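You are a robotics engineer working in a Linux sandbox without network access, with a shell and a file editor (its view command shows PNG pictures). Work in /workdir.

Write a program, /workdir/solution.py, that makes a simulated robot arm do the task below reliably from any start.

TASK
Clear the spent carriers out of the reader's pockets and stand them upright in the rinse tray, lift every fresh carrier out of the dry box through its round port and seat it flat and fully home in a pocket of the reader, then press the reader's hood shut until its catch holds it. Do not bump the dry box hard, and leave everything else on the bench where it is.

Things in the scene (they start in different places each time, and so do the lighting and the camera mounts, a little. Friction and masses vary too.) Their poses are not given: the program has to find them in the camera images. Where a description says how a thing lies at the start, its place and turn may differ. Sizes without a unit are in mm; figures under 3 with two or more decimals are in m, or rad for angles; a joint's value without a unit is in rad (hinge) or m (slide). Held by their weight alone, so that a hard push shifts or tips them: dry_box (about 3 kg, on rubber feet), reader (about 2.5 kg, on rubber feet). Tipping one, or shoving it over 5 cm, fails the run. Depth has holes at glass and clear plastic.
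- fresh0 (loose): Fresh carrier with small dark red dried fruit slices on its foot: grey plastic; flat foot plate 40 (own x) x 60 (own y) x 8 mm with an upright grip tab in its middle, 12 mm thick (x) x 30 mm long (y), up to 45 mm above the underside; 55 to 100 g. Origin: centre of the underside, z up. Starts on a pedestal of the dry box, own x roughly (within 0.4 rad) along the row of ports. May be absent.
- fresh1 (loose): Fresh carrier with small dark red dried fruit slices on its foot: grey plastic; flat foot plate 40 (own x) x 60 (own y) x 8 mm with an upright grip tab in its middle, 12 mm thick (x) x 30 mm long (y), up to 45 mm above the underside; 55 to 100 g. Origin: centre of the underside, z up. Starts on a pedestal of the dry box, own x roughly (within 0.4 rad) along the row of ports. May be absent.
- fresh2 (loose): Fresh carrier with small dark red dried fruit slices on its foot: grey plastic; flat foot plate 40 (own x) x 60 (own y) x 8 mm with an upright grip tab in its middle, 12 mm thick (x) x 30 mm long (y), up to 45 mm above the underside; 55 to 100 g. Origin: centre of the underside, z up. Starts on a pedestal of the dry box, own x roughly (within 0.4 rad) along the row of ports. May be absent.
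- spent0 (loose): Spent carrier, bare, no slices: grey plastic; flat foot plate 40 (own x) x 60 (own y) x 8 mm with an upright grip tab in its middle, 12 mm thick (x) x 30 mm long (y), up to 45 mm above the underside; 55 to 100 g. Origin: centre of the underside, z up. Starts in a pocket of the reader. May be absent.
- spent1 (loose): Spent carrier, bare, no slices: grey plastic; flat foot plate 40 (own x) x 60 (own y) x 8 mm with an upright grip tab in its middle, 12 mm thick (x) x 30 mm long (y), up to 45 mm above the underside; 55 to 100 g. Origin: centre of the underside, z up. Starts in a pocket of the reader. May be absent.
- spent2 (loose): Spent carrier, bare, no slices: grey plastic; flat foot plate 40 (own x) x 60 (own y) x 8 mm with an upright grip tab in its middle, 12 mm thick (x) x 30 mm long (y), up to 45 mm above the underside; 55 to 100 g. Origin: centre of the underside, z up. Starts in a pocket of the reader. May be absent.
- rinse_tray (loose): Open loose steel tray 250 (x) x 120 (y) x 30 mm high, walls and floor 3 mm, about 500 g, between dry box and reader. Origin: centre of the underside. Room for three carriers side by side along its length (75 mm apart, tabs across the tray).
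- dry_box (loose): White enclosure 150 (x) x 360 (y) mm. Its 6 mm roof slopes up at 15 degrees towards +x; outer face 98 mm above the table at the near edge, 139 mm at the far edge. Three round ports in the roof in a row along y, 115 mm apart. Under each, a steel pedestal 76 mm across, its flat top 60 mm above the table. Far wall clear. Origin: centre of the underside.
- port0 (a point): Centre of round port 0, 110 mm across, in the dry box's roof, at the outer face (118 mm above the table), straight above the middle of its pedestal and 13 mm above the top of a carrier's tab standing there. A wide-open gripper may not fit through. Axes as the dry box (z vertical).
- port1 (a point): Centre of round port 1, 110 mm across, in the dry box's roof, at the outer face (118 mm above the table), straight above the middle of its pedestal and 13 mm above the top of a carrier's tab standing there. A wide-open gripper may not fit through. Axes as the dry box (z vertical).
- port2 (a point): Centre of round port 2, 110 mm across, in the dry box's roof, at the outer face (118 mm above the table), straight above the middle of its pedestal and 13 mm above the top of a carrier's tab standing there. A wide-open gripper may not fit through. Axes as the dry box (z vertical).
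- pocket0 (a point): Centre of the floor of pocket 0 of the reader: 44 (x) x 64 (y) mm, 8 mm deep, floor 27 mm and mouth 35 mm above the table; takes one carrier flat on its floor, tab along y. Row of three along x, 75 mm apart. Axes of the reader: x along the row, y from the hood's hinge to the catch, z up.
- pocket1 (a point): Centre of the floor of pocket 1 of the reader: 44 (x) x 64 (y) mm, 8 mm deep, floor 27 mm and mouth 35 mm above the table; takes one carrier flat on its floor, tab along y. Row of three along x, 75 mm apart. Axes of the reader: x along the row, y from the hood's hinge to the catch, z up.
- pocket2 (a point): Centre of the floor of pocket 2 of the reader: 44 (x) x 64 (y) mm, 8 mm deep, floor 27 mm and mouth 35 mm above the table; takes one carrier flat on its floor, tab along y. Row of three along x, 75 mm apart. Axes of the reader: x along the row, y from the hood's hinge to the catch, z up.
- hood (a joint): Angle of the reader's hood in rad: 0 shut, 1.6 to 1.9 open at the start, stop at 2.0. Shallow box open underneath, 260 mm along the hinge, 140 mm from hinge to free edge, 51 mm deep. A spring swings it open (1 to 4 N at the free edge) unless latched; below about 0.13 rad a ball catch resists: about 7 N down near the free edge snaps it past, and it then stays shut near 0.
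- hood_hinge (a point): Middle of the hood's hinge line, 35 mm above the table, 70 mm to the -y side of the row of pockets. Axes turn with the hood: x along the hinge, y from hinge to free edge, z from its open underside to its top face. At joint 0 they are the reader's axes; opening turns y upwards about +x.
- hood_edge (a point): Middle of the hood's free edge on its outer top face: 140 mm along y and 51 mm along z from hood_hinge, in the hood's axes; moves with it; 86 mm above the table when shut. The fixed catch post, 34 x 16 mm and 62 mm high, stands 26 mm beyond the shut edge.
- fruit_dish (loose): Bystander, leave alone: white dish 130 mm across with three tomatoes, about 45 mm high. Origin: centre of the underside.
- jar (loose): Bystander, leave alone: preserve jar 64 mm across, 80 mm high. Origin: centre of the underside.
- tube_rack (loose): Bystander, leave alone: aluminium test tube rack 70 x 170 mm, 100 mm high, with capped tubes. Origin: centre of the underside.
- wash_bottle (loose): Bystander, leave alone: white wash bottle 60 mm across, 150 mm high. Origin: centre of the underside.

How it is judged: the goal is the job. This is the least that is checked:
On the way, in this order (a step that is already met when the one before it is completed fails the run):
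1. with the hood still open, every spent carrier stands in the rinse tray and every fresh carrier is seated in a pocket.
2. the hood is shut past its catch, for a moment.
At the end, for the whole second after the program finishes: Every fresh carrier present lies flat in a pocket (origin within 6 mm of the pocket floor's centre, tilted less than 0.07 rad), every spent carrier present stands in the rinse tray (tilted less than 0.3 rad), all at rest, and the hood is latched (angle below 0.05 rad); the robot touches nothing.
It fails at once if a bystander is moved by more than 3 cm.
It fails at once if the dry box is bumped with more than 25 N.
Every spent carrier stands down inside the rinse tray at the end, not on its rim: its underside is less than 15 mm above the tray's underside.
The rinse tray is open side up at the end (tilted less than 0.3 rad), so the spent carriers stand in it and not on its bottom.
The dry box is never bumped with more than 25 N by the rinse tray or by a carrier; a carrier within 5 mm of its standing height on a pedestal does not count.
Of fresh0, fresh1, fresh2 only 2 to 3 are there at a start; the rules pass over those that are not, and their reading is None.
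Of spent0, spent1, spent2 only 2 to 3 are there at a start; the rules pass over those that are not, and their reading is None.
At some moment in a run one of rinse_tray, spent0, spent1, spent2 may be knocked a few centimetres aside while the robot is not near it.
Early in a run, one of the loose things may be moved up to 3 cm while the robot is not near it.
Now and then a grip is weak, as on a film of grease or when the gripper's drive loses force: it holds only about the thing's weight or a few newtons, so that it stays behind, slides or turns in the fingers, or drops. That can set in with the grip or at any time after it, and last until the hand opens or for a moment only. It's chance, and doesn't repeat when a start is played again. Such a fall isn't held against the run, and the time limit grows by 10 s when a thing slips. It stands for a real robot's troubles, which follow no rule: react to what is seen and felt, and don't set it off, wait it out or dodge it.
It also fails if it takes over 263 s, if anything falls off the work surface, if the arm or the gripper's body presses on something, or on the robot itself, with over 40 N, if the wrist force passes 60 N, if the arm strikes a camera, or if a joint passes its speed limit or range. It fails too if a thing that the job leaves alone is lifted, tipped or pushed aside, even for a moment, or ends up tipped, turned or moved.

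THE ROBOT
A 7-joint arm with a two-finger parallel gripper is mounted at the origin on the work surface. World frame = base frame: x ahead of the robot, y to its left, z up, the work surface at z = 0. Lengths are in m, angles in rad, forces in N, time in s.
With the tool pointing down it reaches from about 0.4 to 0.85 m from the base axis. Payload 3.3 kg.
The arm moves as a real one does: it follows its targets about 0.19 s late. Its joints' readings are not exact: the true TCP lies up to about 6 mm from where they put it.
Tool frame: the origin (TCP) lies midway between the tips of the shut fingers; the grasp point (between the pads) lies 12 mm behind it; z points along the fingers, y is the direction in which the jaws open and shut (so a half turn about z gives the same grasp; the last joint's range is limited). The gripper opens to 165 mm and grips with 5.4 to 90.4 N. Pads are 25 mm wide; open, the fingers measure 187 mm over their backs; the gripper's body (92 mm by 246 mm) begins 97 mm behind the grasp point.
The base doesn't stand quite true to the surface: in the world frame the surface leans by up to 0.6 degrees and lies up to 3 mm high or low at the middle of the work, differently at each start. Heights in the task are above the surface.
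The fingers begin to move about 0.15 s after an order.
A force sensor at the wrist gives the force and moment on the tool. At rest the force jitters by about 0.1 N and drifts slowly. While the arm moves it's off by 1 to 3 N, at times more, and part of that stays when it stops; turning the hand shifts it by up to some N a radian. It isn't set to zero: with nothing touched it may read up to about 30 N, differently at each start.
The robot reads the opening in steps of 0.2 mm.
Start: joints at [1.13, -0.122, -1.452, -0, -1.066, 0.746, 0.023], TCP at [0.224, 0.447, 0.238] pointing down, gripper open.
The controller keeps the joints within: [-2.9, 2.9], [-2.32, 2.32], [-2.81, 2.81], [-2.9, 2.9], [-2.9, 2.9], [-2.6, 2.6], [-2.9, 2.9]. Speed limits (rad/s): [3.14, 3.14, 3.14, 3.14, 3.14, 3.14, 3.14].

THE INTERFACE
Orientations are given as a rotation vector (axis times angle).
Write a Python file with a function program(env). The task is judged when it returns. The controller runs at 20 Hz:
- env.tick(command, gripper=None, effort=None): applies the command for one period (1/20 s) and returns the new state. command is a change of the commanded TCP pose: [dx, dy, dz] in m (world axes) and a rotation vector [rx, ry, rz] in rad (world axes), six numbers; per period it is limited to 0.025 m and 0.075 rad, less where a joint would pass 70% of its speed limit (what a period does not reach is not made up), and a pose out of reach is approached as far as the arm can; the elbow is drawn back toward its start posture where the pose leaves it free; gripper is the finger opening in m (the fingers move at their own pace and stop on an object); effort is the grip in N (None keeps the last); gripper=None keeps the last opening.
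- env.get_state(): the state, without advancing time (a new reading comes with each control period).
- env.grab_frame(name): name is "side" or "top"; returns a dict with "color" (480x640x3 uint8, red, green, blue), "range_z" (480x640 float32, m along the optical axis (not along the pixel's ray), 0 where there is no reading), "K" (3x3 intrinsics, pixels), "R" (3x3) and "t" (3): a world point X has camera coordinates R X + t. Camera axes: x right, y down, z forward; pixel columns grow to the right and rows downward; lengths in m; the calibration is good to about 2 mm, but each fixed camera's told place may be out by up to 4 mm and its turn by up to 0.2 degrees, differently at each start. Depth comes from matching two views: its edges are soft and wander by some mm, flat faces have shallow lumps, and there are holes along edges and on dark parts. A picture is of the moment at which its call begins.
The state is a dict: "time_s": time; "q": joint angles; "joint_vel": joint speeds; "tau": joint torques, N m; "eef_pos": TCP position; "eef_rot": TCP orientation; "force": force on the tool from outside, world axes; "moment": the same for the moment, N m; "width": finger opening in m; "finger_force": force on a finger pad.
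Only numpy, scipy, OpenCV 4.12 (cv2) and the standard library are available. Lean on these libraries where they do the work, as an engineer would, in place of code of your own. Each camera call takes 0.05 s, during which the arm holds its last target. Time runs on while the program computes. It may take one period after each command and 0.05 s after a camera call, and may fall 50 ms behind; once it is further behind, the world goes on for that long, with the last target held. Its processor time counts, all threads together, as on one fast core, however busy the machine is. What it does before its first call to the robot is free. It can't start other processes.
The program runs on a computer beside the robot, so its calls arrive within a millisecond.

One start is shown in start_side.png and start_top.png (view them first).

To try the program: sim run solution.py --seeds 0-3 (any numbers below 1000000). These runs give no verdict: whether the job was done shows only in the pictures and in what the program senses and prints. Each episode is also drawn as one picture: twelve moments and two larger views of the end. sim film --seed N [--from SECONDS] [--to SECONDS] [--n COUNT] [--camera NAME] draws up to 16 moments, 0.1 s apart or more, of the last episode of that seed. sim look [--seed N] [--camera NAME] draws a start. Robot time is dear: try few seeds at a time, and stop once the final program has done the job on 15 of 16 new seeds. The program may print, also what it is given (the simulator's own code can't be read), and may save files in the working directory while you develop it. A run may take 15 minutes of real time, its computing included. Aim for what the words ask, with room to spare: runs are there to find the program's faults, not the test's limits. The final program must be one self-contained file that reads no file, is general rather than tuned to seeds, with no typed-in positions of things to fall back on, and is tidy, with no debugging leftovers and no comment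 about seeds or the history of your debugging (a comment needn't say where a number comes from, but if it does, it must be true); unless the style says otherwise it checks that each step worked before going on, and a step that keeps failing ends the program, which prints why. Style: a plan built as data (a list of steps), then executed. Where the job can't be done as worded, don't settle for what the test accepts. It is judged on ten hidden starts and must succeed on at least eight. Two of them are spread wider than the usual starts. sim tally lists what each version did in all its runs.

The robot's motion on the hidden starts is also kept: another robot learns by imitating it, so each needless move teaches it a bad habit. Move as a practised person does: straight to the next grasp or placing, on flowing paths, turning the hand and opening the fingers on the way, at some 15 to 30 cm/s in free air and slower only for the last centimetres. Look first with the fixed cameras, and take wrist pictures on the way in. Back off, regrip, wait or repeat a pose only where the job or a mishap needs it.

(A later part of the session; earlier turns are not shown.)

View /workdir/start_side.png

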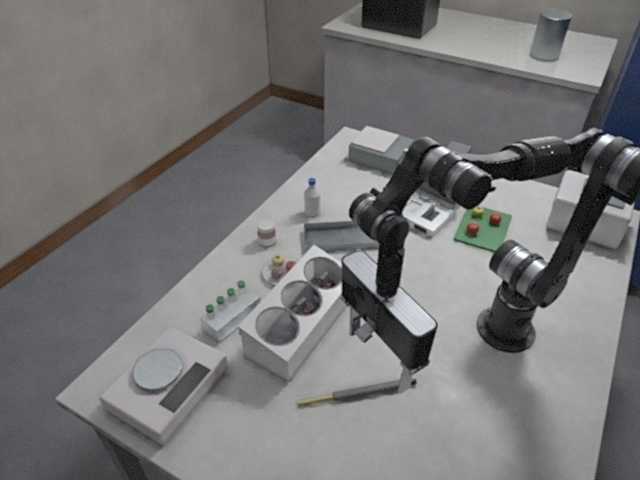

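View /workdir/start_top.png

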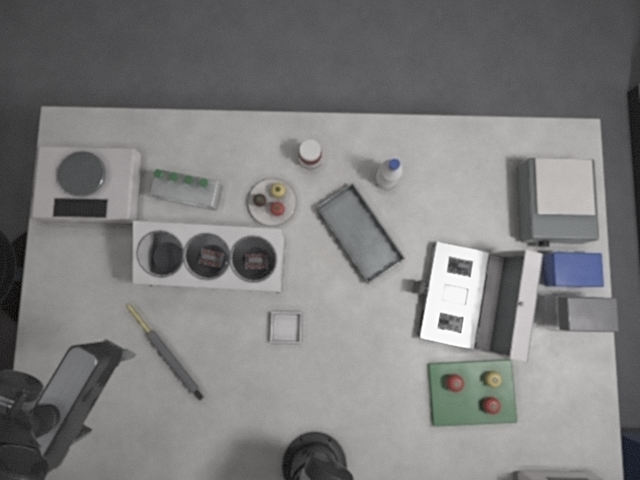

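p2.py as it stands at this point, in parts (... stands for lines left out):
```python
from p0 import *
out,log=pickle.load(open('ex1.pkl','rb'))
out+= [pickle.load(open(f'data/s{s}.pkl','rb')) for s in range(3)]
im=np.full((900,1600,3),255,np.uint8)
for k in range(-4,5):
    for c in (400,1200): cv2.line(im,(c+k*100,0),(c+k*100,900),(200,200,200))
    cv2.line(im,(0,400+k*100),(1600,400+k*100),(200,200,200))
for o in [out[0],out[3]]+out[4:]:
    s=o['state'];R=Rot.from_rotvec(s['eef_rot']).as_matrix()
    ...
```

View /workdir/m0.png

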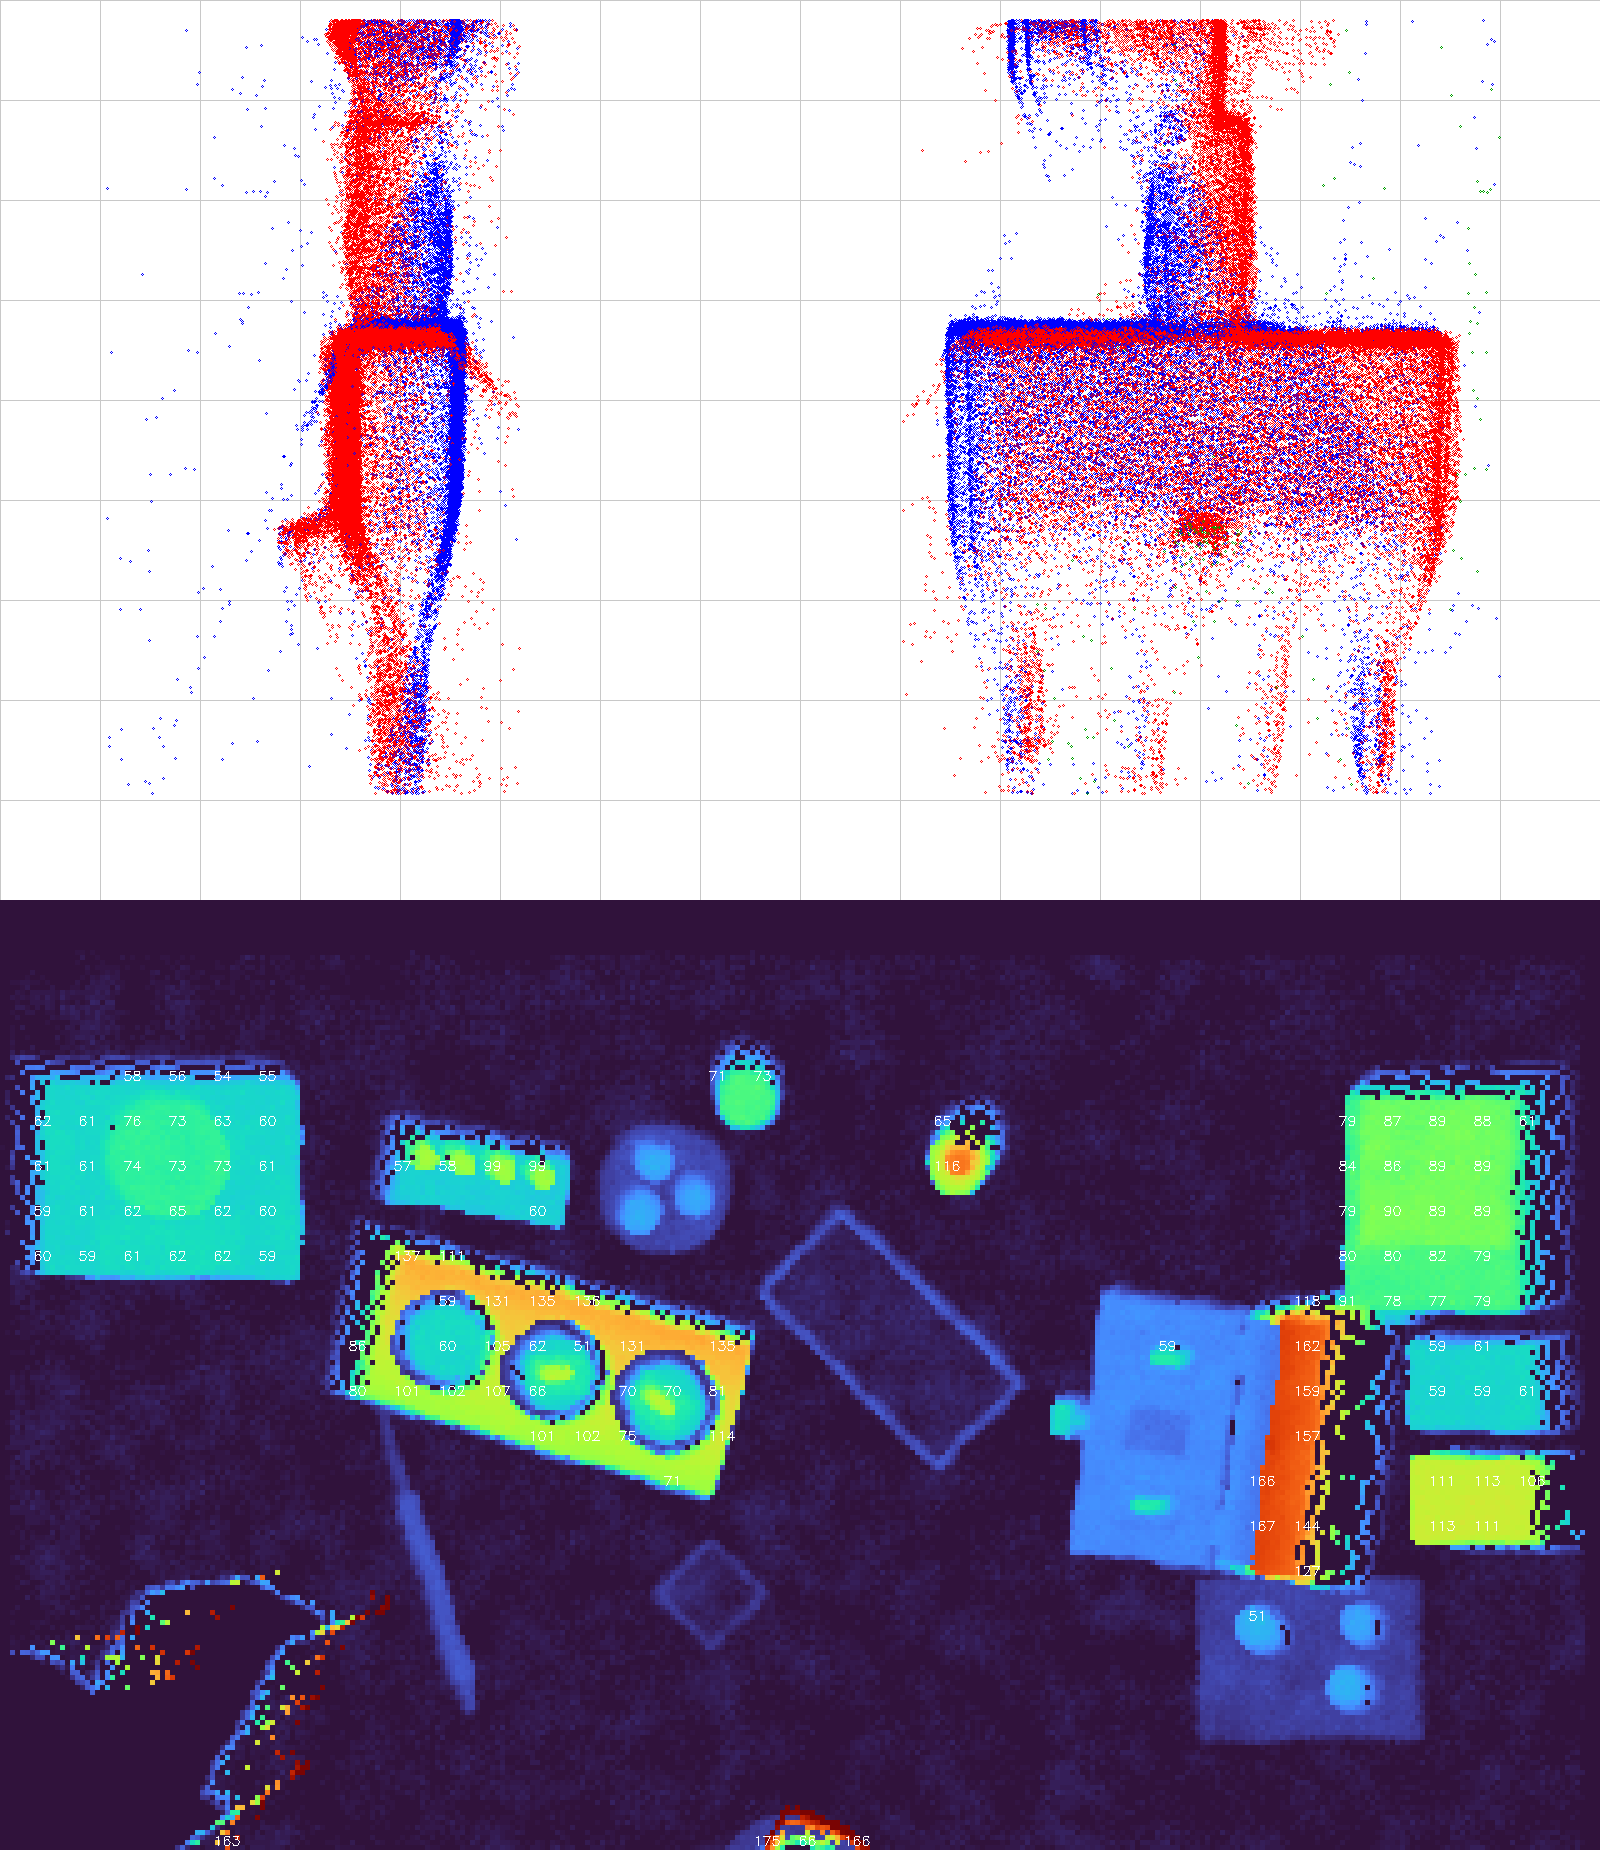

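```bash
cd /workdir; cat > solution.py <<'E'
"""Swap the reader's spent carriers for fresh ones from the dry box, then latch the hood.

Everything is worked out in the bench frame: the world frame laid onto the measured table top.
A pose is [x, y, z, yaw, pitch, roll]. The hand's pose has its origin at the TCP, x along the
jaws' travel and z up the fingers, so a hand and the carrier it holds share their angles.
"""
from collections import Counter, deque, namedtuple
from dataclasses import dataclass
from itertools import combinations, product

import cv2
import numpy as np
from scipy import ndimage
from scipy.interpolate import BPoly, interp1d
from scipy.spatial.transform import Rotation

cv2.setNumThreads(1)

# Things
FOOT = np.array([0.020, 0.030])         # half sizes
TAB = np.array([0.006, 0.015])
POCKET = np.array([0.022, 0.032])
DECK = np.array([0.130, 0.070])
TRAY = np.array([0.122, 0.057])         # inside
BOX = np.array([0.075, 0.180])
FOOT_TOP, TAB_TOP = 0.008, 0.045
POCKET_XS, POCKET_FLOOR, DECK_TOP = (-0.075, 0.0, 0.075), 0.027, 0.035
PORT_YS, PORT_RADIUS, PEDESTAL_TOP = (-0.115, 0.0, 0.115), 0.055, 0.060
TRAY_FLOOR = 0.003
HINGE = np.array([-0.070, 0.035])       # y, z in the reader's frame
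HOOD_LENGTH, HOOD_DEPTH = 0.140, 0.051
TALLEST = 0.20                          # anything seen above this is the robot

# Robot
DT = 0.05
TOOL = Rotation.from_euler("ZX", [-np.pi / 2, np.pi])   # tool axes in the hand's frame
BODY_CENTRE, BODY = np.array([0.0, 0.016]), np.array([0.123, 0.046])
PAD_HALF = 0.0125
MAX_YAW = 1.2                           # beyond the arm's bearing; set by the last joint's range
GRIP_HEIGHT = 0.021                     # TCP above the underside of a held carrier
SOFT_GRIP, FIRM_GRIP = 8.0, 55.0
FAST, NEAR, CREEP, ACCEL = 0.27, 0.06, 0.015, 0.8
TURN_ARM = 0.25                         # path length that a radian of turning counts for

# Height map
CELL, MAP_ORIGIN, MAP_SHAPE = 0.005, np.array([0.05, -0.80]), (190, 320)

MAX_FAILURES = 4


class Mishap(Exception):
    """A step did not have the effect it should have."""


# ---------------------------------------------------------------- geometry

def pose_of(x=0.0, y=0.0, z=0.0, yaw=0.0, pitch=0.0, roll=0.0):
    return np.array([x, y, z, yaw, pitch, roll], float)


def rotation(pose):
    return Rotation.from_euler("ZYX", pose[3:])


def to_bench(pose, points):
    return np.asarray(points) @ rotation(pose).as_matrix().T + pose[:3]


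def to_local(pose, points):
    return (np.asarray(points) - pose[:3]) @ rotation(pose).as_matrix()


def shifted(pose, x=0.0, y=0.0, z=0.0):
    """The pose moved along its own axes."""
    return np.r_[to_bench(pose, [x, y, z]), pose[3:]]


def tilt_of(pose):
    return np.arccos(np.cos(pose[4]) * np.cos(pose[5]))


def rect_distance(points, half):
    """Signed distance in the xy plane to a centred rectangle; negative inside."""
    d = np.abs(points[..., :2]) - half
    return np.linalg.norm(np.maximum(d, 0), axis=-1) + np.minimum(d.max(-1), 0)


def rect_sides(half, z, grow, n=9):
    """Points, 4 x n x 3, along the sides of a level rectangle, moved outwards by `grow`."""
    t, one = np.linspace(-0.8, 0.8, n), np.ones(n)
    return np.array([np.c_[s * (half[0] + grow) * one, t * half[1], z * one] for s in (-1, 1)]
                    + [np.c_[t * half[0], s * (half[1] + grow) * one, z * one] for s in (-1, 1)])


def within_wrist_range(pose):
    """The pose or its half turn about its own z, whichever the last joint can reach."""
    turns = np.ceil((pose[3] - np.arctan2(pose[1], pose[0]) - MAX_YAW) / np.pi)
    return np.r_[pose[:3], pose[3] - turns * np.pi, pose[4:] * (-1) ** turns]


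def ease(u):
    u = np.clip(u, 0, 1)
    return u * u * (3 - 2 * u)


def disc(radius):
    return cv2.getStructuringElement(cv2.MORPH_ELLIPSE, (2 * radius + 1,) * 2)


def cells_of(points):
    """Height map indices of bench points; those off the map go to its border."""
    ij = np.rint((points[..., :2] - MAP_ORIGIN) / CELL).astype(int)
    return ij[..., 0].clip(0, MAP_SHAPE[0] - 1), ij[..., 1].clip(0, MAP_SHAPE[1] - 1)


# ---------------------------------------------------------------- seeing

class Camera:
    """A fixed camera, referred to the table top as this camera sees it."""

    def __init__(self, env, name):
        self.env, self.name = env, name
        frame = env.grab_frame(name)
        self.K, R, t = frame["K"], frame["R"], frame["t"]
        v, u = np.indices(frame["range_z"].shape)
        rays = np.dstack([u, v, np.ones_like(u)]) @ np.linalg.inv(self.K).T
        p = ((rays * frame["range_z"][..., None])[::4, ::4].reshape(-1, 3) - t) @ R
        p = p[(np.abs(p[:, 2]) < 0.025) & (p[:, 0] > 0.15) & (np.hypot(p[:, 0], p[:, 1]) < 0.9)]
        A, keep = np.c_[p[:, :2], np.ones(len(p))], np.ones(len(p), bool)
        for tolerance in (0.008, 0.004, 0.003, 0.003):
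            self.plane = np.linalg.lstsq(A[keep], p[keep, 2], rcond=None)[0]
            keep = np.abs(A @ self.plane - p[:, 2]) < tolerance
        self.R, self.t = R @ lean_of(self.plane).as_matrix(), t + R[:, 2] * self.plane[2]
        self.rays = (rays @ self.R).astype(np.float32)
        self.eye = (-self.t @ self.R).astype(np.float32)

    def project(self, points):
        p = (points @ self.R.T + self.t) @ self.K.T
        return p[..., :2] / p[..., 2:]


def lean_of(plane):
    """The small rotation that lays the xy plane onto z = plane . (x, y, 1)."""
    return Rotation.from_rotvec([plane[1], -plane[0], 0])


class View:
    """One look: colour, a bench point for each pixel, and a height map without the robot."""

    def __init__(self, camera, hand, frames=1):
        self.camera = camera
        shots = [camera.env.grab_frame(camera.name) for _ in range(frames)]
        self.colour = sum(s["color"].astype(np.float32) for s in shots) / frames
        readings = sum((s["range_z"] > 0).astype(np.float32) for s in shots)
        depth = sum(s["range_z"] for s in shots) / np.maximum(readings, 1)
        depth = np.where(depth > 0, depth, cv2.dilate(depth, disc(1)))
        self.points = camera.rays * depth[..., None] + camera.eye
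        self.height = np.where(depth > 0, self.points[..., 2], 0)
        robot = cv2.dilate((self.height > TALLEST).astype(np.uint8), disc(5))
        fingers = camera.project(to_bench(hand, [[0, 0, -0.02], [0, 0, 0.11]])).astype(int).tolist()
        self.hidden = cv2.line(robot, *fingers, 1, 36) > 0
        self.cloud = self.points[(depth > 0) & ~self.hidden & (self.height > -0.02)]
        self.map = np.full(MAP_SHAPE, -1, np.float32)
        np.maximum.at(self.map.ravel(), np.ravel_multi_index(cells_of(self.cloud), MAP_SHAPE), self.cloud[:, 2])
        self.map[self.map == -1] = np.nan

    def sample(self, image, points):
        uv = self.camera.project(points)
        return ndimage.map_coordinates(image, [uv[..., 1], uv[..., 0]], output=float, order=1, mode="nearest")

    def share_visible(self, pose, half, z):
        return 1 - self.sample(self.hidden, to_bench(pose, rect_sides(half, z, 0))).mean()


def box_pattern(p):
    d = rect_distance(p, BOX)
    port = np.min([np.hypot(p[..., 0], p[..., 1] - y) for y in PORT_YS], axis=0) < PORT_RADIUS
    return np.select([(d < 0) & ~port, d < 0.02], [1.0, -1.0])


def tray_pattern(p):
    d = rect_distance(p, TRAY + 0.0015)
    return np.select([np.abs(d) < 0.004, (d < -0.008) & (d > -0.02)], [1.0, -0.5])


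def reader_pattern(p):
    d = rect_distance(p, DECK)
    return np.select([d < 0, (d < 0.025) & (p[..., 1] > -DECK[1])], [1.0, -1.0])


# A fixture is known by where the height map is (+) and is not (-) within a band of heights.
Shape = namedtuple("Shape", "pattern half band min_score")
FIXTURES = {
    "dry box": Shape(box_pattern, BOX, (0.093, 0.145), 0.40),
    "tray": Shape(tray_pattern, TRAY, (0.008, 0.035), 0.45),
    "reader": Shape(reader_pattern, DECK, (0.024, 0.080), 0.70),
}


def match_fixture(view, shape, centre, reach, yaws):
    """Template search around `centre`; returns the best score and pose."""
    r, n = int((np.hypot(*shape.half) + 0.025) / CELL), int(reach / CELL)
    mask = ((view.map > shape.band[0]) & (view.map < shape.band[1])).astype(np.float32)
    i, j = cells_of(centre)
    window = np.pad(mask, r + n)[i:i + 2 * (r + n) + 1, j:j + 2 * (r + n) + 1]
    pattern = shape.pattern(np.dstack(np.mgrid[-r:r + 1, -r:r + 1]) * CELL).astype(np.float32)
    pattern /= pattern[pattern > 0].sum()
    found = []
    for yaw in yaws:
        turned = cv2.warpAffine(pattern, cv2.getRotationMatrix2D((r, r), np.degrees(yaw), 1), pattern.shape)
        _, score, _, (dj, di) = cv2.minMaxLoc(cv2.matchTemplate(window, turned, cv2.TM_CCORR))
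        found.append((score, pose_of(*(MAP_ORIGIN + CELL * np.array([i + di - n, j + dj - n])), yaw=yaw)))
    return max(found, key=lambda f: f[0])


def refine(pose, model, score, step, turn):
    """Shrinking grid search in x, y and yaw for the best `score` of the model's bench points."""
    grid = np.array(list(product(range(-2, 3), repeat=3)))
    for shrink in (1, 0.4, 0.15):
        poses = np.tile(pose, (len(grid), 1))
        poses[:, [0, 1, 3]] += grid * shrink * [step, step, turn]
        turns = Rotation.from_euler("ZYX", poses[:, 3:]).as_matrix()
        points = model.reshape(-1, 3) @ turns.transpose(0, 2, 1) + poses[:, None, :3]
        pose = poses[np.argmax(score(points.reshape(len(grid), *model.shape)))]
    return pose


def edge_contrast(view, image):
    """A score for `refine`, for models shaped (bright, dark) x edges x points x 3."""
    def score(points):
        level = np.log(view.sample(image, points).mean(-1) + 5)
        return np.tanh((level[:, 0] - level[:, 1]) / 0.5).sum(-1)
    return score


def refine_reader(view, pose):
    """Fit the pockets' outlines, which are darker than the deck whether full or empty."""
    matte = cv2.morphologyEx(view.colour[..., 1], cv2.MORPH_OPEN, np.ones((3, 3)))
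    model = np.array([np.concatenate([rect_sides(POCKET, DECK_TOP, grow) + [x, 0, 0] for x in POCKET_XS])
                      for grow in (0.003, -0.001)])
    return refine(pose, model, edge_contrast(view, matte), 0.003, 0.025)


def refine_fresh(view, pose):
    """Fit the outlines of foot and tab, which in red light stand out from the pedestal."""
    model = np.array([np.concatenate([rect_sides(FOOT, FOOT_TOP, grow), rect_sides(TAB, TAB_TOP, grow)])
                      for grow in (-0.002, 0.002)])
    return refine(pose, model, edge_contrast(view, view.colour[..., 0]), 0.002, 0.1)


def find_tabs(view):
    """Poses of the tops of narrow, tab-sized things that stick up from their surroundings."""
    relief = cv2.morphologyEx(view.height, cv2.MORPH_TOPHAT, disc(6))
    mask = (relief > 0.018) & (view.height > 0.025) & ~view.hidden
    count, labels, stats, _ = cv2.connectedComponentsWithStats(mask.astype(np.uint8), connectivity=4)
    tabs = []
    for label in range(1, count):
        u, v, w, h, area = stats[label]
        if 20 <= area <= 200:
            patch = np.s_[v:v + h, u:u + w]
            p = view.points[patch][labels[patch] == label]
            top = np.percentile(p[:, 2], 85)
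            p = p[p[:, 2] > top - 0.012, :2]
            if len(p) >= 12:
                spread, axes = np.linalg.eigh(np.cov(p.T))
                if spread[0] < 0.007 ** 2 and 0.004 ** 2 < spread[1] < 0.014 ** 2:
                    tabs.append(pose_of(*p.mean(0), top, np.arctan2(axes[1, 0], axes[0, 0])))
    return tabs


def tab_near(tabs, pose, radius):
    """The tab that belongs to a carrier standing within `radius` of the pose, or None."""
    top = to_bench(pose, [0, 0, TAB_TOP])
    near = [t for t in tabs if np.linalg.norm(t[:2] - top[:2]) < radius and abs(t[2] - top[2]) < 0.015]
    return min(near, key=lambda t: np.linalg.norm(t[:2] - top[:2]), default=None)


def hood_point(angle, along, out):
    """(y, z) in the reader's frame of a point given in the hood's own y and z."""
    c, s = np.cos(angle), np.sin(angle)
    return HINGE + [along * c - out * s, along * s + out * c]


@dataclass(eq=False)
class Carrier:
    name: str
    fresh: bool
    pose: np.ndarray
    held: bool = False
    lost: bool = False


class Scene:
    """What is known about the bench, brought up to date at every look."""

    def __init__(self, view):
        self.fixtures = {}
        for name, shape in FIXTURES.items():
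            _, pose = match_fixture(view, shape, pose_of(0.5), 0.6, np.arange(-1.56, 1.57, 0.08))
            score, pose = match_fixture(view, shape, pose, 0.02, pose[3] + np.arange(-0.08, 0.09, 0.02))
            if score < shape.min_score:
                raise Mishap(f"the {name} is not to be seen")
            self.fixtures[name] = pose
        self.reader = refine_reader(view, self.fixtures["reader"])
        self.heights = np.nan_to_num(view.map)
        self.hood_angle = None
        self.track_hood(view)
        if self.hood_angle is None:
            raise Mishap("the hood does not stand open")

        self.carriers = []
        tabs = find_tabs(view)
        for i, pocket in enumerate(self.pockets()):
            if tab_near(tabs, pocket, 0.036) is not None:
                self.carriers.append(Carrier(f"spent carrier from pocket {i}", False, pocket))
        for i, pedestal in enumerate(self.pedestals()):
            if tab_near(tabs, pedestal, 0.036) is not None:
                self.carriers.append(Carrier(f"fresh carrier from port {i}", True, pedestal))
        for carrier in self.carriers:
            self.track_carrier(view, tabs, carrier, first=True)

    def pockets(self):
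        return [shifted(self.reader, x, 0, POCKET_FLOOR) for x in POCKET_XS]

    def pedestals(self):
        return [shifted(self.fixtures["dry box"], 0, y, PEDESTAL_TOP) for y in PORT_YS]

    def free_pockets(self):
        others = [c.pose[:3] for c in self.carriers if not c.held]
        return [p for p in self.pockets() if all(rect_distance(to_local(p, o), POCKET) > 0.028 for o in others)]

    def is_done(self, carrier):
        if carrier.held or carrier.lost or tilt_of(carrier.pose) > 0.1:
            return False
        if carrier.fresh:
            return any(np.linalg.norm(carrier.pose[:3] - p[:3]) < 0.003 for p in self.pockets())
        inside = to_local(self.fixtures["tray"], carrier.pose[:3])
        return rect_distance(inside, TRAY) < -0.012 and inside[2] < 0.011

    def update(self, view):
        self.heights = np.where(np.isnan(view.map), self.heights, view.map)
        for name in FIXTURES:
            self.track_fixture(view, name)
        self.track_hood(view)
        tabs = find_tabs(view)
        for carrier in self.carriers:
            if not carrier.held and view.share_visible(carrier.pose, FOOT, TAB_TOP) > 0.99:
                self.track_carrier(view, tabs, carrier)

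    def track_fixture(self, view, name):
        shape, old = FIXTURES[name], self.fixtures[name]
        if view.share_visible(old, shape.half, shape.band[1]) < 0.7:
            return
        staying, _ = match_fixture(view, shape, old, 0, [old[3]])
        score, pose = match_fixture(view, shape, old, 0.07, old[3] + np.array([-0.1, 0, 0.1]))
        if score < staying + 0.08 and staying > shape.min_score:
            return
        score, pose = match_fixture(view, shape, old, 0.08, old[3] + np.arange(-0.6, 0.61, 0.03))
        if score > max(staying + 0.08, shape.min_score):
            print(f"the {name} has moved")
            self.fixtures[name] = pose
            if name == "reader":
                self.reader = refine_reader(view, pose)
            for carrier in self.carriers:
                inside = to_local(old, carrier.pose[:3])
                if rect_distance(inside, shape.half) < 0:
                    carrier.pose = np.r_[to_bench(pose, inside), carrier.pose[3:] + (pose - old)[3:]]

    def track_hood(self, view):
        """Measure the open hood's angle by its free-edge wall, which faces upwards."""
        if view.share_visible(shifted(self.reader, y=-0.12), [0.03, 0.06], 0.17) < 0.99:
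            return
        p = to_local(self.reader, view.cloud[view.cloud[:, 2] > 0.13])
        p = p[(np.abs(p[:, 0]) < 0.03) & (np.abs(p[:, 1] + 0.12) < 0.08), 1:] - HINGE
        angles = np.arange(1.4, 2.1, 0.01)
        along, out = p @ [np.cos(angles), np.sin(angles)], p @ [-np.sin(angles), np.cos(angles)]
        votes = ((np.abs(along - HOOD_LENGTH) < 0.006) & (out > 0) & (out < HOOD_DEPTH)).sum(0)
        if votes.max() > 100:
            self.hood_angle = angles[votes > 0.95 * votes.max()].mean()

    def track_carrier(self, view, tabs, carrier, first=False):
        tab = tab_near(tabs, carrier.pose, 0.036)
        carrier.lost = tab is None
        if carrier.lost:
            return
        seen = tab - pose_of(z=TAB_TOP)
        for pocket in self.pockets():
            if np.linalg.norm(seen[:2] - pocket[:2]) < 0.008 and self.proud_by(view, pocket) < 0.004:
                carrier.pose = pocket
                return
        if first or np.linalg.norm(seen[:2] - carrier.pose[:2]) > 0.006:
            if any(np.linalg.norm(seen[:3] - p[:3]) < 0.036 for p in self.pedestals()):
                seen[2] = PEDESTAL_TOP
                seen = refine_fresh(view, seen)
            carrier.pose = seen

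    @staticmethod
    def proud_by(view, pocket):
        """How far the highest corner of the foot in a pocket stands above the deck around it."""
        patch = np.array(list(product((0.013, 0.015, 0.017), (0.021, 0.024, 0.027), [FOOT_TOP])))
        corners = np.array([patch * [sx, sy, 1] for sx, sy in product((-1, 1), repeat=2)])
        deck = view.sample(view.height, to_bench(pocket, rect_sides(POCKET, FOOT_TOP, 0.015)))
        return view.sample(view.height, to_bench(pocket, corners)).mean(1).max() - np.median(deck)


# ---------------------------------------------------------------- moving

class Arm:
    """The robot, commanded and read in the bench frame."""

    def __init__(self, env, plane):
        self.env = env
        self.lean, self.origin = lean_of(plane), np.array([0, 0, plane[2]])
        self.forces = deque(maxlen=8)
        self.opening = self.effort = None
        self.holding = False
        self.target = pose_of()
        self.read(env.tick(np.zeros(6)))
        self.target = self.pose.copy()

    def read(self, state):
        turn = self.lean.inv() * Rotation.from_rotvec(state["eef_rot"]) * TOOL.inv()
        self.pose = np.r_[self.lean.inv().apply(state["eef_pos"] - self.origin), turn.as_euler("ZYX")]
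        self.pose[3] = np.unwrap([self.target[3], self.pose[3]])[1]
        self.time, self.width, self.squeeze = state["time_s"], state["width"], state["finger_force"]
        self.force = np.array(state["force"])
        self.forces.append(self.force)

    def recent_force(self):
        return np.median(self.forces, axis=0)

    def step(self, pose):
        """Command one period's move towards the pose."""
        change = pose - self.target
        pose = self.target + change / max(1, np.linalg.norm(change[:3]) / 0.02, np.abs(change[3:]).sum() / 0.07)
        turn = (rotation(pose) * rotation(self.target).inv()).as_rotvec()
        command = self.lean.apply([pose[:3] - self.target[:3], turn]).ravel()
        self.target = pose
        self.read(self.env.tick(command, gripper=self.opening, effort=self.effort))
        if self.holding and self.width < 0.008:
            self.holding = False
            raise Mishap("the carrier slipped out of the fingers")

    def hold(self, seconds):
        for _ in range(round(seconds / DT)):
            self.step(self.target)

    def follow(self, poses, speeds, end_speed=0.0):
        """Yield a pose for each period along a dense path, within limits of speed and acceleration."""
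        scaled = poses * [1, 1, 1, TURN_ARM, TURN_ARM, TURN_ARM]
        keep = np.r_[True, np.linalg.norm(np.diff(scaled, axis=0), axis=1) > 1e-7]
        if keep.sum() < 3:
            return
        poses, v = poses[keep], np.broadcast_to(speeds, len(keep))[keep]
        chords = np.diff(scaled[keep], axis=0)
        ds = np.linalg.norm(chords, axis=1)
        bend = np.linalg.norm(np.diff(chords / ds[:, None], axis=0), axis=1) * 2 / (ds[1:] + ds[:-1])
        v[1:-1] = np.minimum(v[1:-1], np.sqrt(2 * ACCEL / (bend + 1e-6)))
        v[0], v[-1] = 0, end_speed
        for i in range(len(ds)):
            v[i + 1] = min(v[i + 1], np.sqrt(v[i] ** 2 + 2 * ACCEL * ds[i]))
        for i in reversed(range(len(ds))):
            v[i] = min(v[i], np.sqrt(v[i + 1] ** 2 + 2 * ACCEL * ds[i]))
        times = self.time + np.r_[0, np.cumsum(2 * ds / (v[1:] + v[:-1]))]
        pose_at, now = interp1d(times, poses, axis=0), times[0]
        while now < times[-1]:
            now = min(self.time + DT, now + 2 * DT, times[-1])
            times += max(0, self.time + DT - now) * (now < times[-1])
            yield pose_at(now - (times[0] - pose_at.x[0]) * 0) if False else None
E
python3 - <<'E'
s=open('/workdir/solution.py').read()
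s=s[:s.index("        times = self.time + np.r_")]
s+='''        times = np.r_[0, np.cumsum(2 * ds / (v[1:] + v[:-1]))]
        yield from interp1d(times, poses, axis=0)(np.linspace(0, times[-1], int(times[-1] / DT) + 2)[1:])

    def move(self, goal, speed, end_speed=0.0):
        for pose in self.follow(np.linspace(self.target, goal, 30), speed, end_speed):
            self.step(pose)

    def touch_down(self, lowest):
        """Creep down to a contact and ease off it; returns whether there was one above `lowest`."""
        while self.pose[2] > lowest and self.target[2] > lowest - 0.006:
            free = self.recent_force()
            self.step(self.target - pose_of(z=CREEP * DT))
            if self.force[2] - free[2] > 2.5:
                self.step(np.r_[self.target[:2], self.pose[2], self.target[3:]])
                return True
        return False

    def release(self, opening):
        self.holding, self.opening = False, opening
        for _ in range(20):
            self.hold(DT)
            if self.width > opening - 0.004:
                return
        raise Mishap("the fingers do not open")


def arch(heights, start, goal, hang):
    """Poses straight up from the start, over whatever stands in the way, and straight down to the goal.

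    `hang` is how far the load reaches below the fingertips.
    """
    u = np.linspace(0, 1, 80)
    poses = start + ease(u)[:, None] * (goal - start)
    grown = cv2.dilate(heights, disc(10 if hang else 7))
    floor = np.maximum(grown[cells_of(poses)] + hang + 0.012, 0.09)
    ends = [max(floor[np.linalg.norm(poses[:, :2] - end[:2], axis=1) < 0.025].max(), end[2]) for end in (start, goal)]
    span = np.linalg.norm(goal[:2] - start[:2])
    for rise in np.arange(min(0.03 + 0.08 * span, 0.5 * span), 0.25, 0.01):
        poses[:, 2] = BPoly(np.c_[[ends[0], ends[0] + rise, ends[1] + rise, ends[1]]], [0, 1])(u)
        if np.all(poses[:, 2] > floor - 0.001):
            break
        ends = np.maximum(ends, min(min(ends) + 0.01, floor.max()))
    return np.vstack([np.linspace(start, poses[0], 30), poses, np.linspace(poses[-1], goal, 60)])


# ---------------------------------------------------------------- the job

class Job:
    """The steps a plan is made of. Each checks its own result and raises Mishap if it is wrong."""

    def __init__(self, env):
        self.top, self.side = Camera(env, "top"), Camera(env, "side")
        self.arm = Arm(env, (self.top.plane + self.side.plane) / 2)
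        self.scene = Scene(View(self.top, self.arm.pose, frames=3))
        self.aim = pose_of()        # from where a tab is seen to where the fingers feel it
        self.seat_aim = None        # from where a pocket is seen to where a carrier goes home

    def look(self):
        self.scene.update(View(self.top, self.arm.pose))

    def travel(self, find_goal, end_speed=0.0, look_within=0.33):
        """Arch over to a goal, looking again on the way and steering to where it is by then."""
        arm, goal = self.arm, find_goal()
        poses = arch(self.scene.heights, arm.target, goal, (GRIP_HEIGHT + 0.008) * arm.holding)
        to_go = np.linalg.norm(poses[:, :3] - goal[:3], axis=1)
        gone = np.linalg.norm(poses[:, :3] - arm.target[:3], axis=1)
        speeds = np.select([to_go < 0.025, gone < 0.012], [NEAR, 1.5 * NEAR], FAST)
        change, looked_at, free = pose_of(), None, arm.recent_force()
        for pose in arm.follow(poses, speeds, end_speed):
            away = np.linalg.norm(pose[:2] - goal[:2])
            if looked_at is None and away < look_within:
                self.look()
                change, looked_at = find_goal() - goal, max(away, 1e-3)
            arm.step(pose + change * ease(1 - away / looked_at) if looked_at else pose)
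            if np.linalg.norm(arm.force - free) > 10:
                arm.step(arm.pose)
                raise Mishap("the hand met something on its way")
            free += 0.1 * (arm.force - free)

    def pick(self, carrier):
        arm = self.arm

        def grasp():
            if carrier.lost:
                raise Mishap("the carrier is not where it was")
            return within_wrist_range(shifted(carrier.pose, z=GRIP_HEIGHT) + self.aim)

        arm.opening, arm.effort = (0.034 if carrier.fresh else 0.044), SOFT_GRIP
        self.travel(grasp)
        aimed = arm.target
        self.close_on_tab()
        if any(np.allclose(carrier.pose, p) for p in self.scene.pockets()):
            self.aim += arm.target - aimed
        carrier.held = arm.holding = True

    def close_on_tab(self):
        """Close gently, giving way along the jaws if one finger meets the tab first, then grip."""
        arm = self.arm
        jaw, free = rotation(arm.target).apply([1, 0, 0]), arm.recent_force()
        for tick in range(40):
            arm.opening = max(arm.opening - 0.004, 0)
            push = (arm.force - free) @ jaw
            give = np.sign(push) * np.clip((abs(push) - 1.2) * 0.0002, 0, 0.001)
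            arm.step(arm.target + pose_of(*(give * jaw)))
            if arm.width < 0.008:
                raise Mishap("the fingers closed on nothing")
            if arm.width < 0.014 or tick > 20:
                arm.effort = FIRM_GRIP
            if arm.width < 0.014 and arm.squeeze > 0.6 * FIRM_GRIP:
                return
        raise Mishap("the fingers got no firm hold of the tab")

    def tray_spot(self, carrier):
        """Where to stand a carrier so that it, those still to come and the hand all have room."""
        scene = self.scene
        tray = within_wrist_range(scene.fixtures["tray"])
        tall = np.argwhere(scene.heights > 0.12) * CELL + MAP_ORIGIN
        tall = np.c_[tall, np.zeros(len(tall))][np.linalg.norm(tall - tray[:2], axis=1) < 0.26]
        others = np.reshape([to_bench(c.pose, rect_sides(FOOT, 0, 0, 3)) for c in scene.carriers if not c.held], (-1, 3))
        corners = np.array([[sx * FOOT[0], sy * FOOT[1], 0] for sx, sy in product((-1, 1), repeat=2)])

        def rate(x, yaw):
            spot = shifted(tray, x, 0, TRAY_FLOOR) + pose_of(yaw=yaw)
            room = min(rect_distance(to_local(spot, tall)[:, :2] - BODY_CENTRE, BODY).min(initial=0.025),
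                       rect_distance(to_local(spot, others), FOOT).min(initial=0.025),
                       -rect_distance(to_local(tray, to_bench(spot, corners)), TRAY).max())
            return room, x, np.abs(rotation(pose_of(yaw=yaw)).apply(corners)[:, 0]).max(), spot

        def merit(row):
            gaps = [min(b[1] - a[1] - a[2] - b[2] + 0.005, 0.025) for a, b in zip(row, row[1:])]
            rooms = [s[0] for s in row] + gaps
            return min(rooms) + 0.1 * np.mean(rooms) - 0.001 * max(abs(s[1]) for s in row)

        spots = [max((rate(x, yaw) for yaw in (0, -0.35, 0.35)), key=lambda s: s[0])
                 for x in np.linspace(-0.084, 0.084, 15)]
        to_place = sum(not c.fresh and not scene.is_done(c) for c in scene.carriers)
        row = max(combinations(spots, to_place), key=merit)
        return min((s[3] for s in row), key=lambda spot: np.hypot(*spot[:2]))

    def stand_in_tray(self, carrier):
        arm, hover = self.arm, pose_of(z=GRIP_HEIGHT + 0.007)
        self.travel(lambda: self.tray_spot(carrier) + self.aim + hover, CREEP)
        spot = arm.target - self.aim - hover
        if not arm.touch_down(TRAY_FLOOR + GRIP_HEIGHT - 0.010):
            raise Mishap("the tray's floor was not felt")
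        arm.release(0.034)
        carrier.pose, carrier.held = spot, False

    def seat_in_pocket(self, carrier):
        arm, scene = self.arm, self.scene

        def pocket():
            free = scene.free_pockets()
            if not free:
                raise Mishap("no pocket is free")
            return free[0]

        def home():
            return pocket() + (self.aim if self.seat_aim is None else self.seat_aim)

        self.travel(lambda: self.corner_first(shifted(home(), -0.005, -0.007, 0.011)), CREEP)
        found = self.feel_for_walls(home())
        arm.move(shifted(found, z=GRIP_HEIGHT), NEAR, CREEP)
        if not arm.touch_down(found[2] + GRIP_HEIGHT - 0.012) or arm.pose[2] - GRIP_HEIGHT > home()[2] + 0.006:
            raise Mishap("the carrier did not go home")
        self.seat_aim = pose_of(*(arm.target - pocket())[:3]) - pose_of(z=GRIP_HEIGHT)
        arm.release(0.034)
        carrier.pose, carrier.held = pocket(), False

    @staticmethod
    def corner_first(level):
        """The hand's pose for a carrier tipped up about its leading corner (+x, +y) from a level pose."""
        corner = shifted(level, *FOOT) + pose_of(pitch=0.14, roll=-0.10)
        return shifted(corner, *-FOOT, GRIP_HEIGHT)

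    def feel_for_walls(self, home):
        """Dip the leading corner into the pocket and slide it into the pocket's corner.

        Returns the level pose that is centred in the pocket at the height of the leading corner.
        """
        arm = self.arm
        if not arm.touch_down(self.corner_first(home)[2] - 0.008):
            raise Mishap("the pocket was not felt")
        arm.step(arm.target + pose_of(z=0.001))
        arm.hold(0.2)
        axes, free, start = rotation(home).as_matrix()[:, :2], arm.force, arm.target
        slid, walls = np.zeros(2), np.full(2, np.nan)
        while np.isnan(walls).any():
            slid = np.where(np.isnan(walls), slid + 0.012 * DT, walls - 0.0005)
            if slid.max() > 0.022:
                raise Mishap("the pocket's walls were not felt")
            arm.step(start + pose_of(*(axes @ slid)))
            met = np.isnan(walls) & ((free - arm.force) @ axes > 2.0)
            walls[met] = ((arm.pose - start)[:3] @ axes)[met]
        corner = to_bench(start + pose_of(*(axes @ walls)), [*FOOT, -GRIP_HEIGHT])
        return shifted(np.r_[corner, home[3:]], *-POCKET)

    def fingertip_on_hood(self, angle):
        """The hand's pose with the fingertips' edge on the hood's outer face, near its free edge."""
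        y, z = hood_point(angle, HOOD_LENGTH - 0.022, HOOD_DEPTH)
        if angle > np.pi / 2:
            y = hood_point(angle, HOOD_LENGTH, HOOD_DEPTH)[0]
        return shifted(self.scene.reader, 0, y - PAD_HALF, z) + self.aim

    def shut_hood(self, _):
        arm, scene = self.arm, self.scene

        def behind_hood():
            for carrier in scene.carriers:
                if not scene.is_done(carrier):
                    raise Mishap(f"the {carrier.name} is not in its place")
            return shifted(self.fingertip_on_hood(scene.hood_angle), y=-0.02)

        self.travel(behind_hood, look_within=0.01)
        sweep = np.array([self.fingertip_on_hood(a) for a in np.linspace(scene.hood_angle, 0.2, 60)])
        for pose in arm.follow(np.vstack([np.linspace(arm.target, sweep[0], 10), sweep]),
                               np.r_[np.full(15, NEAR), np.full(55, 0.16)], 0.03):
            arm.step(pose)
        free = arm.recent_force()
        shut = self.fingertip_on_hood(0)
        while arm.force[2] - free[2] < 16 and arm.target[2] > shut[2] - 0.016:
            arm.step(arm.target + shifted(pose_of(yaw=shut[3]), 0, 0.4 * 0.02 * DT, -0.02 * DT) * [1, 1, 1, 0, 0, 0])
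        arm.move(arm.target + pose_of(z=0.08), FAST)
        arm.hold(0.2)

    def recover(self):
        raise Mishap("no recovery")


Step = namedtuple("Step", "action carrier")


def make_plan(scene):
    """The steps that are left: spent carriers out, fresh carriers in, hood shut."""
    plan = []
    for carrier in sorted(scene.carriers, key=lambda c: c.fresh):
        if not scene.is_done(carrier):
            plan += [Step("pick", carrier), Step("seat_in_pocket" if carrier.fresh else "stand_in_tray", carrier)]
    return plan + [Step("shut_hood", None)]


def execute(job):
    """Work through the plan; after a mishap, take stock and plan the rest anew."""
    plan, failures = make_plan(job.scene), Counter()
    while plan:
        step = plan.pop(0)
        try:
            getattr(job, step.action)(step.carrier)
        except Mishap as mishap:
            label = step.action + (f" ({step.carrier.name})" if step.carrier else "")
            print(f"{job.arm.time:.1f} s: {label}: {mishap}")
            failures[step] += 1
            if failures[step] >= MAX_FAILURES:
                raise Mishap(f"{label} keeps failing: {mishap}")
            job.recover()
            plan = make_plan(job.scene)


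def program(env):
    try:
        execute(Job(env))
        print("done: carriers swapped and hood latched")
    except Mishap as mishap:
        print(f"stopped: {mishap}")
'''
open('/workdir/solution.py','w').write(s)
E
cat > off.py <<'E'
import pickle,time,numpy as np,cv2
import solution as S
np.set_printoptions(precision=1,suppress=True,linewidth=200)
class Env:
    def __init__(s,d): s.d=d;s.i=0
    def grab_frame(s,n): s.i+=1; return s.d[n][s.i%len(s.d[n])]
    def tick(s,*a,**k): return s.d['state']
def crop(v,pose,k=7,r=20,draw=True):
    c=v.camera.project(S.to_bench(pose,[0,0,.02])).astype(int)-r
    im=cv2.resize(v.colour[c[1]:c[1]+2*r,c[0]:c[0]+2*r,::-1]*1.5,None,fx=k,fy=k,interpolation=cv2.INTER_CUBIC).clip(0,255).astype(np.uint8)
    for h,z in ((S.FOOT,.008),(S.TAB,.045)):
        q=v.camera.project(S.to_bench(pose,[[a*h[0],b*h[1],z] for a,b in((1,1),(1,-1),(-1,-1),(-1,1))]))
        if draw: cv2.polylines(im,[((q-c+.5)*k).astype(np.int32)],True,(0,255,0))
    return im
def sheet(ims,n,f='m0.png'):
    ims=ims+[ims[0]*0]*(-len(ims)%n); cv2.imwrite(f,np.vstack([np.hstack(ims[i:i+n]) for i in range(0,len(ims),n)]))
if __name__=='__main__':
  ims=[]
  for s in range(16):
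    e=Env(pickle.load(open(f'data/s{s}.pkl','rb')));t=time.process_time();j=S.Job(e);t1=time.process_time();v=S.View(j.top,j.arm.pose);t2=time.process_time();j.scene.update(v);t3=time.process_time()
    sc=j.scene; sp=j.tray_spot(sc.carriers[0]);t4=time.process_time()
    print(s,'%.2f %.3f %.3f %.3f'%(t1-t,t2-t1,t3-t2,t4-t3),round(sc.hood_angle,2),(sc.reader-sc.fixtures['reader'])[[0,1,3]]*1000,[c.name[0]+c.name[-1]+'!'*c.lost for c in sc.carriers],np.array([sc.proud_by(v,p) for p in sc.pockets()])*1000,S.to_local(sc.fixtures['tray'],sp[:3])*1000,round(sp[3]-sc.fixtures['tray'][3],2))
    ims+=[crop(v,c.pose,5) for c in sc.carriers if c.fresh]+[crop(v,sc.pockets()[0],5)]
  sheet(ims,8)
E
OMP_NUM_THREADS=1 python3 off.py
```

View /workdir/m0.png

```text
0 0.20 0.011 0.020 0.006 1.84 [ 1.8 -5.5  0. ] ['s1', 's2', 'f1', 'f2'] [-6.2  0.   2. ] [-36.   0.   3.] 0.0
1 0.21 0.013 0.021 0.008 1.84 [-0.7 -5.5  6.3] ['s0', 's1', 's2', 'f0', 'f1'] [-1.  -0.4  3.2] [-60.  -0.   3.] 0.0
2 0.19 0.011 0.021 0.006 1.88 [-4.4 -3.5 10. ] ['s0', 's1', 'f0', 'f1'] [ 0.9  1.6 -4.7] [-36.   0.   3.] 0.0
3 0.19 0.011 0.021 0.008 1.84 [-3. -3. 10.] ['s0', 's1', 's2', 'f0', 'f1'] [1.5 3.  5.3] [-60.  -0.   3.] 0.0
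4 0.19 0.011 0.021 0.007 1.84 [-0.8 -2.5 10. ] ['s0', 's1', 'f0', 'f1'] [ 0.   1.9 -3.8] [-36.   0.   3.] 0.0
5 0.19 0.011 0.021 0.006 1.85 [-3.5 -4.8  6.3] ['s0', 's2', 'f0', 'f1'] [ 3.2 -6.4  2.1] [-36.   0.   3.] 0.0
6 0.20 0.011 0.021 0.008 1.84 [-1.8 -5.3  0. ] ['s0', 's1', 's2', 'f1', 'f2'] [-1.4  1.1  1.9] [-60.   0.   3.] 0.0
7 0.20 0.012 0.022 0.008 1.84 [-1.8 -3.7 31.2] ['s0', 's1', 's2', 'f0', 'f1', 'f2'] [1.8 0.8 3.8] [-60.  -0.   3.] 0.0
8 0.20 0.011 0.021 0.008 1.91 [-1.8 -6.7 -3.8] ['s0', 's1', 's2', 'f0', 'f1'] [ 2.   1.2 14.7] [-60.  -0.   3.] 0.0
9 0.20 0.011 0.021 0.008 1.85 [-1.2 -4.8  6.3] ['s0', 's1', 's2', 'f0', 'f2'] [2.8 9.4 3.9] [-60.   0.   3.] 0.0
10 0.19 0.012 0.022 0.007 1.85 [ 0.  -3.   3.8] ['s1', 's2', 'f1', 'f2'] [-6.6  4.6  2.6] [-36.  -0.   3.] 0.0
11 0.20 0.011 0.022 0.007 1.83 [ 0.  -5.3 -3.8] ['s0', 's2', 'f0', 'f1', 'f2'] [ 1.2 -5.5  1.1] [-36.  -0.   3.] 0.0
12 0.20 0.011 0.022 0.006 1.84 [  1.2  -4.2 -10. ] ['s0', 's2', 'f0', 'f1'] [ 1.8 -5.5  1.7] [-36.   0.   3.] 0.0
13 0.20 0.012 0.022 0.009 1.85 [-0.8 -3.5 15. ] ['s0', 's1', 's2', 'f0', 'f1', 'f2'] [0.3 1.2 7.3] [-60.  -0.   3.] 0.0
14 0.21 0.013 0.022 0.006 1.83 [ 4.2 -4.2 -3.8] ['s0', 's2', 'f0', 'f2'] [ 1.9 -1.4  2.8] [-36.   0.   3.] 0.0
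15 0.20 0.011 0.021 0.007 1.88 [-0.5 -7.6 21.2] ['s1', 's2', 'f0', 'f1'] [-6.7  1.4  1.5] [-36.   0.   3.] 0.0
```

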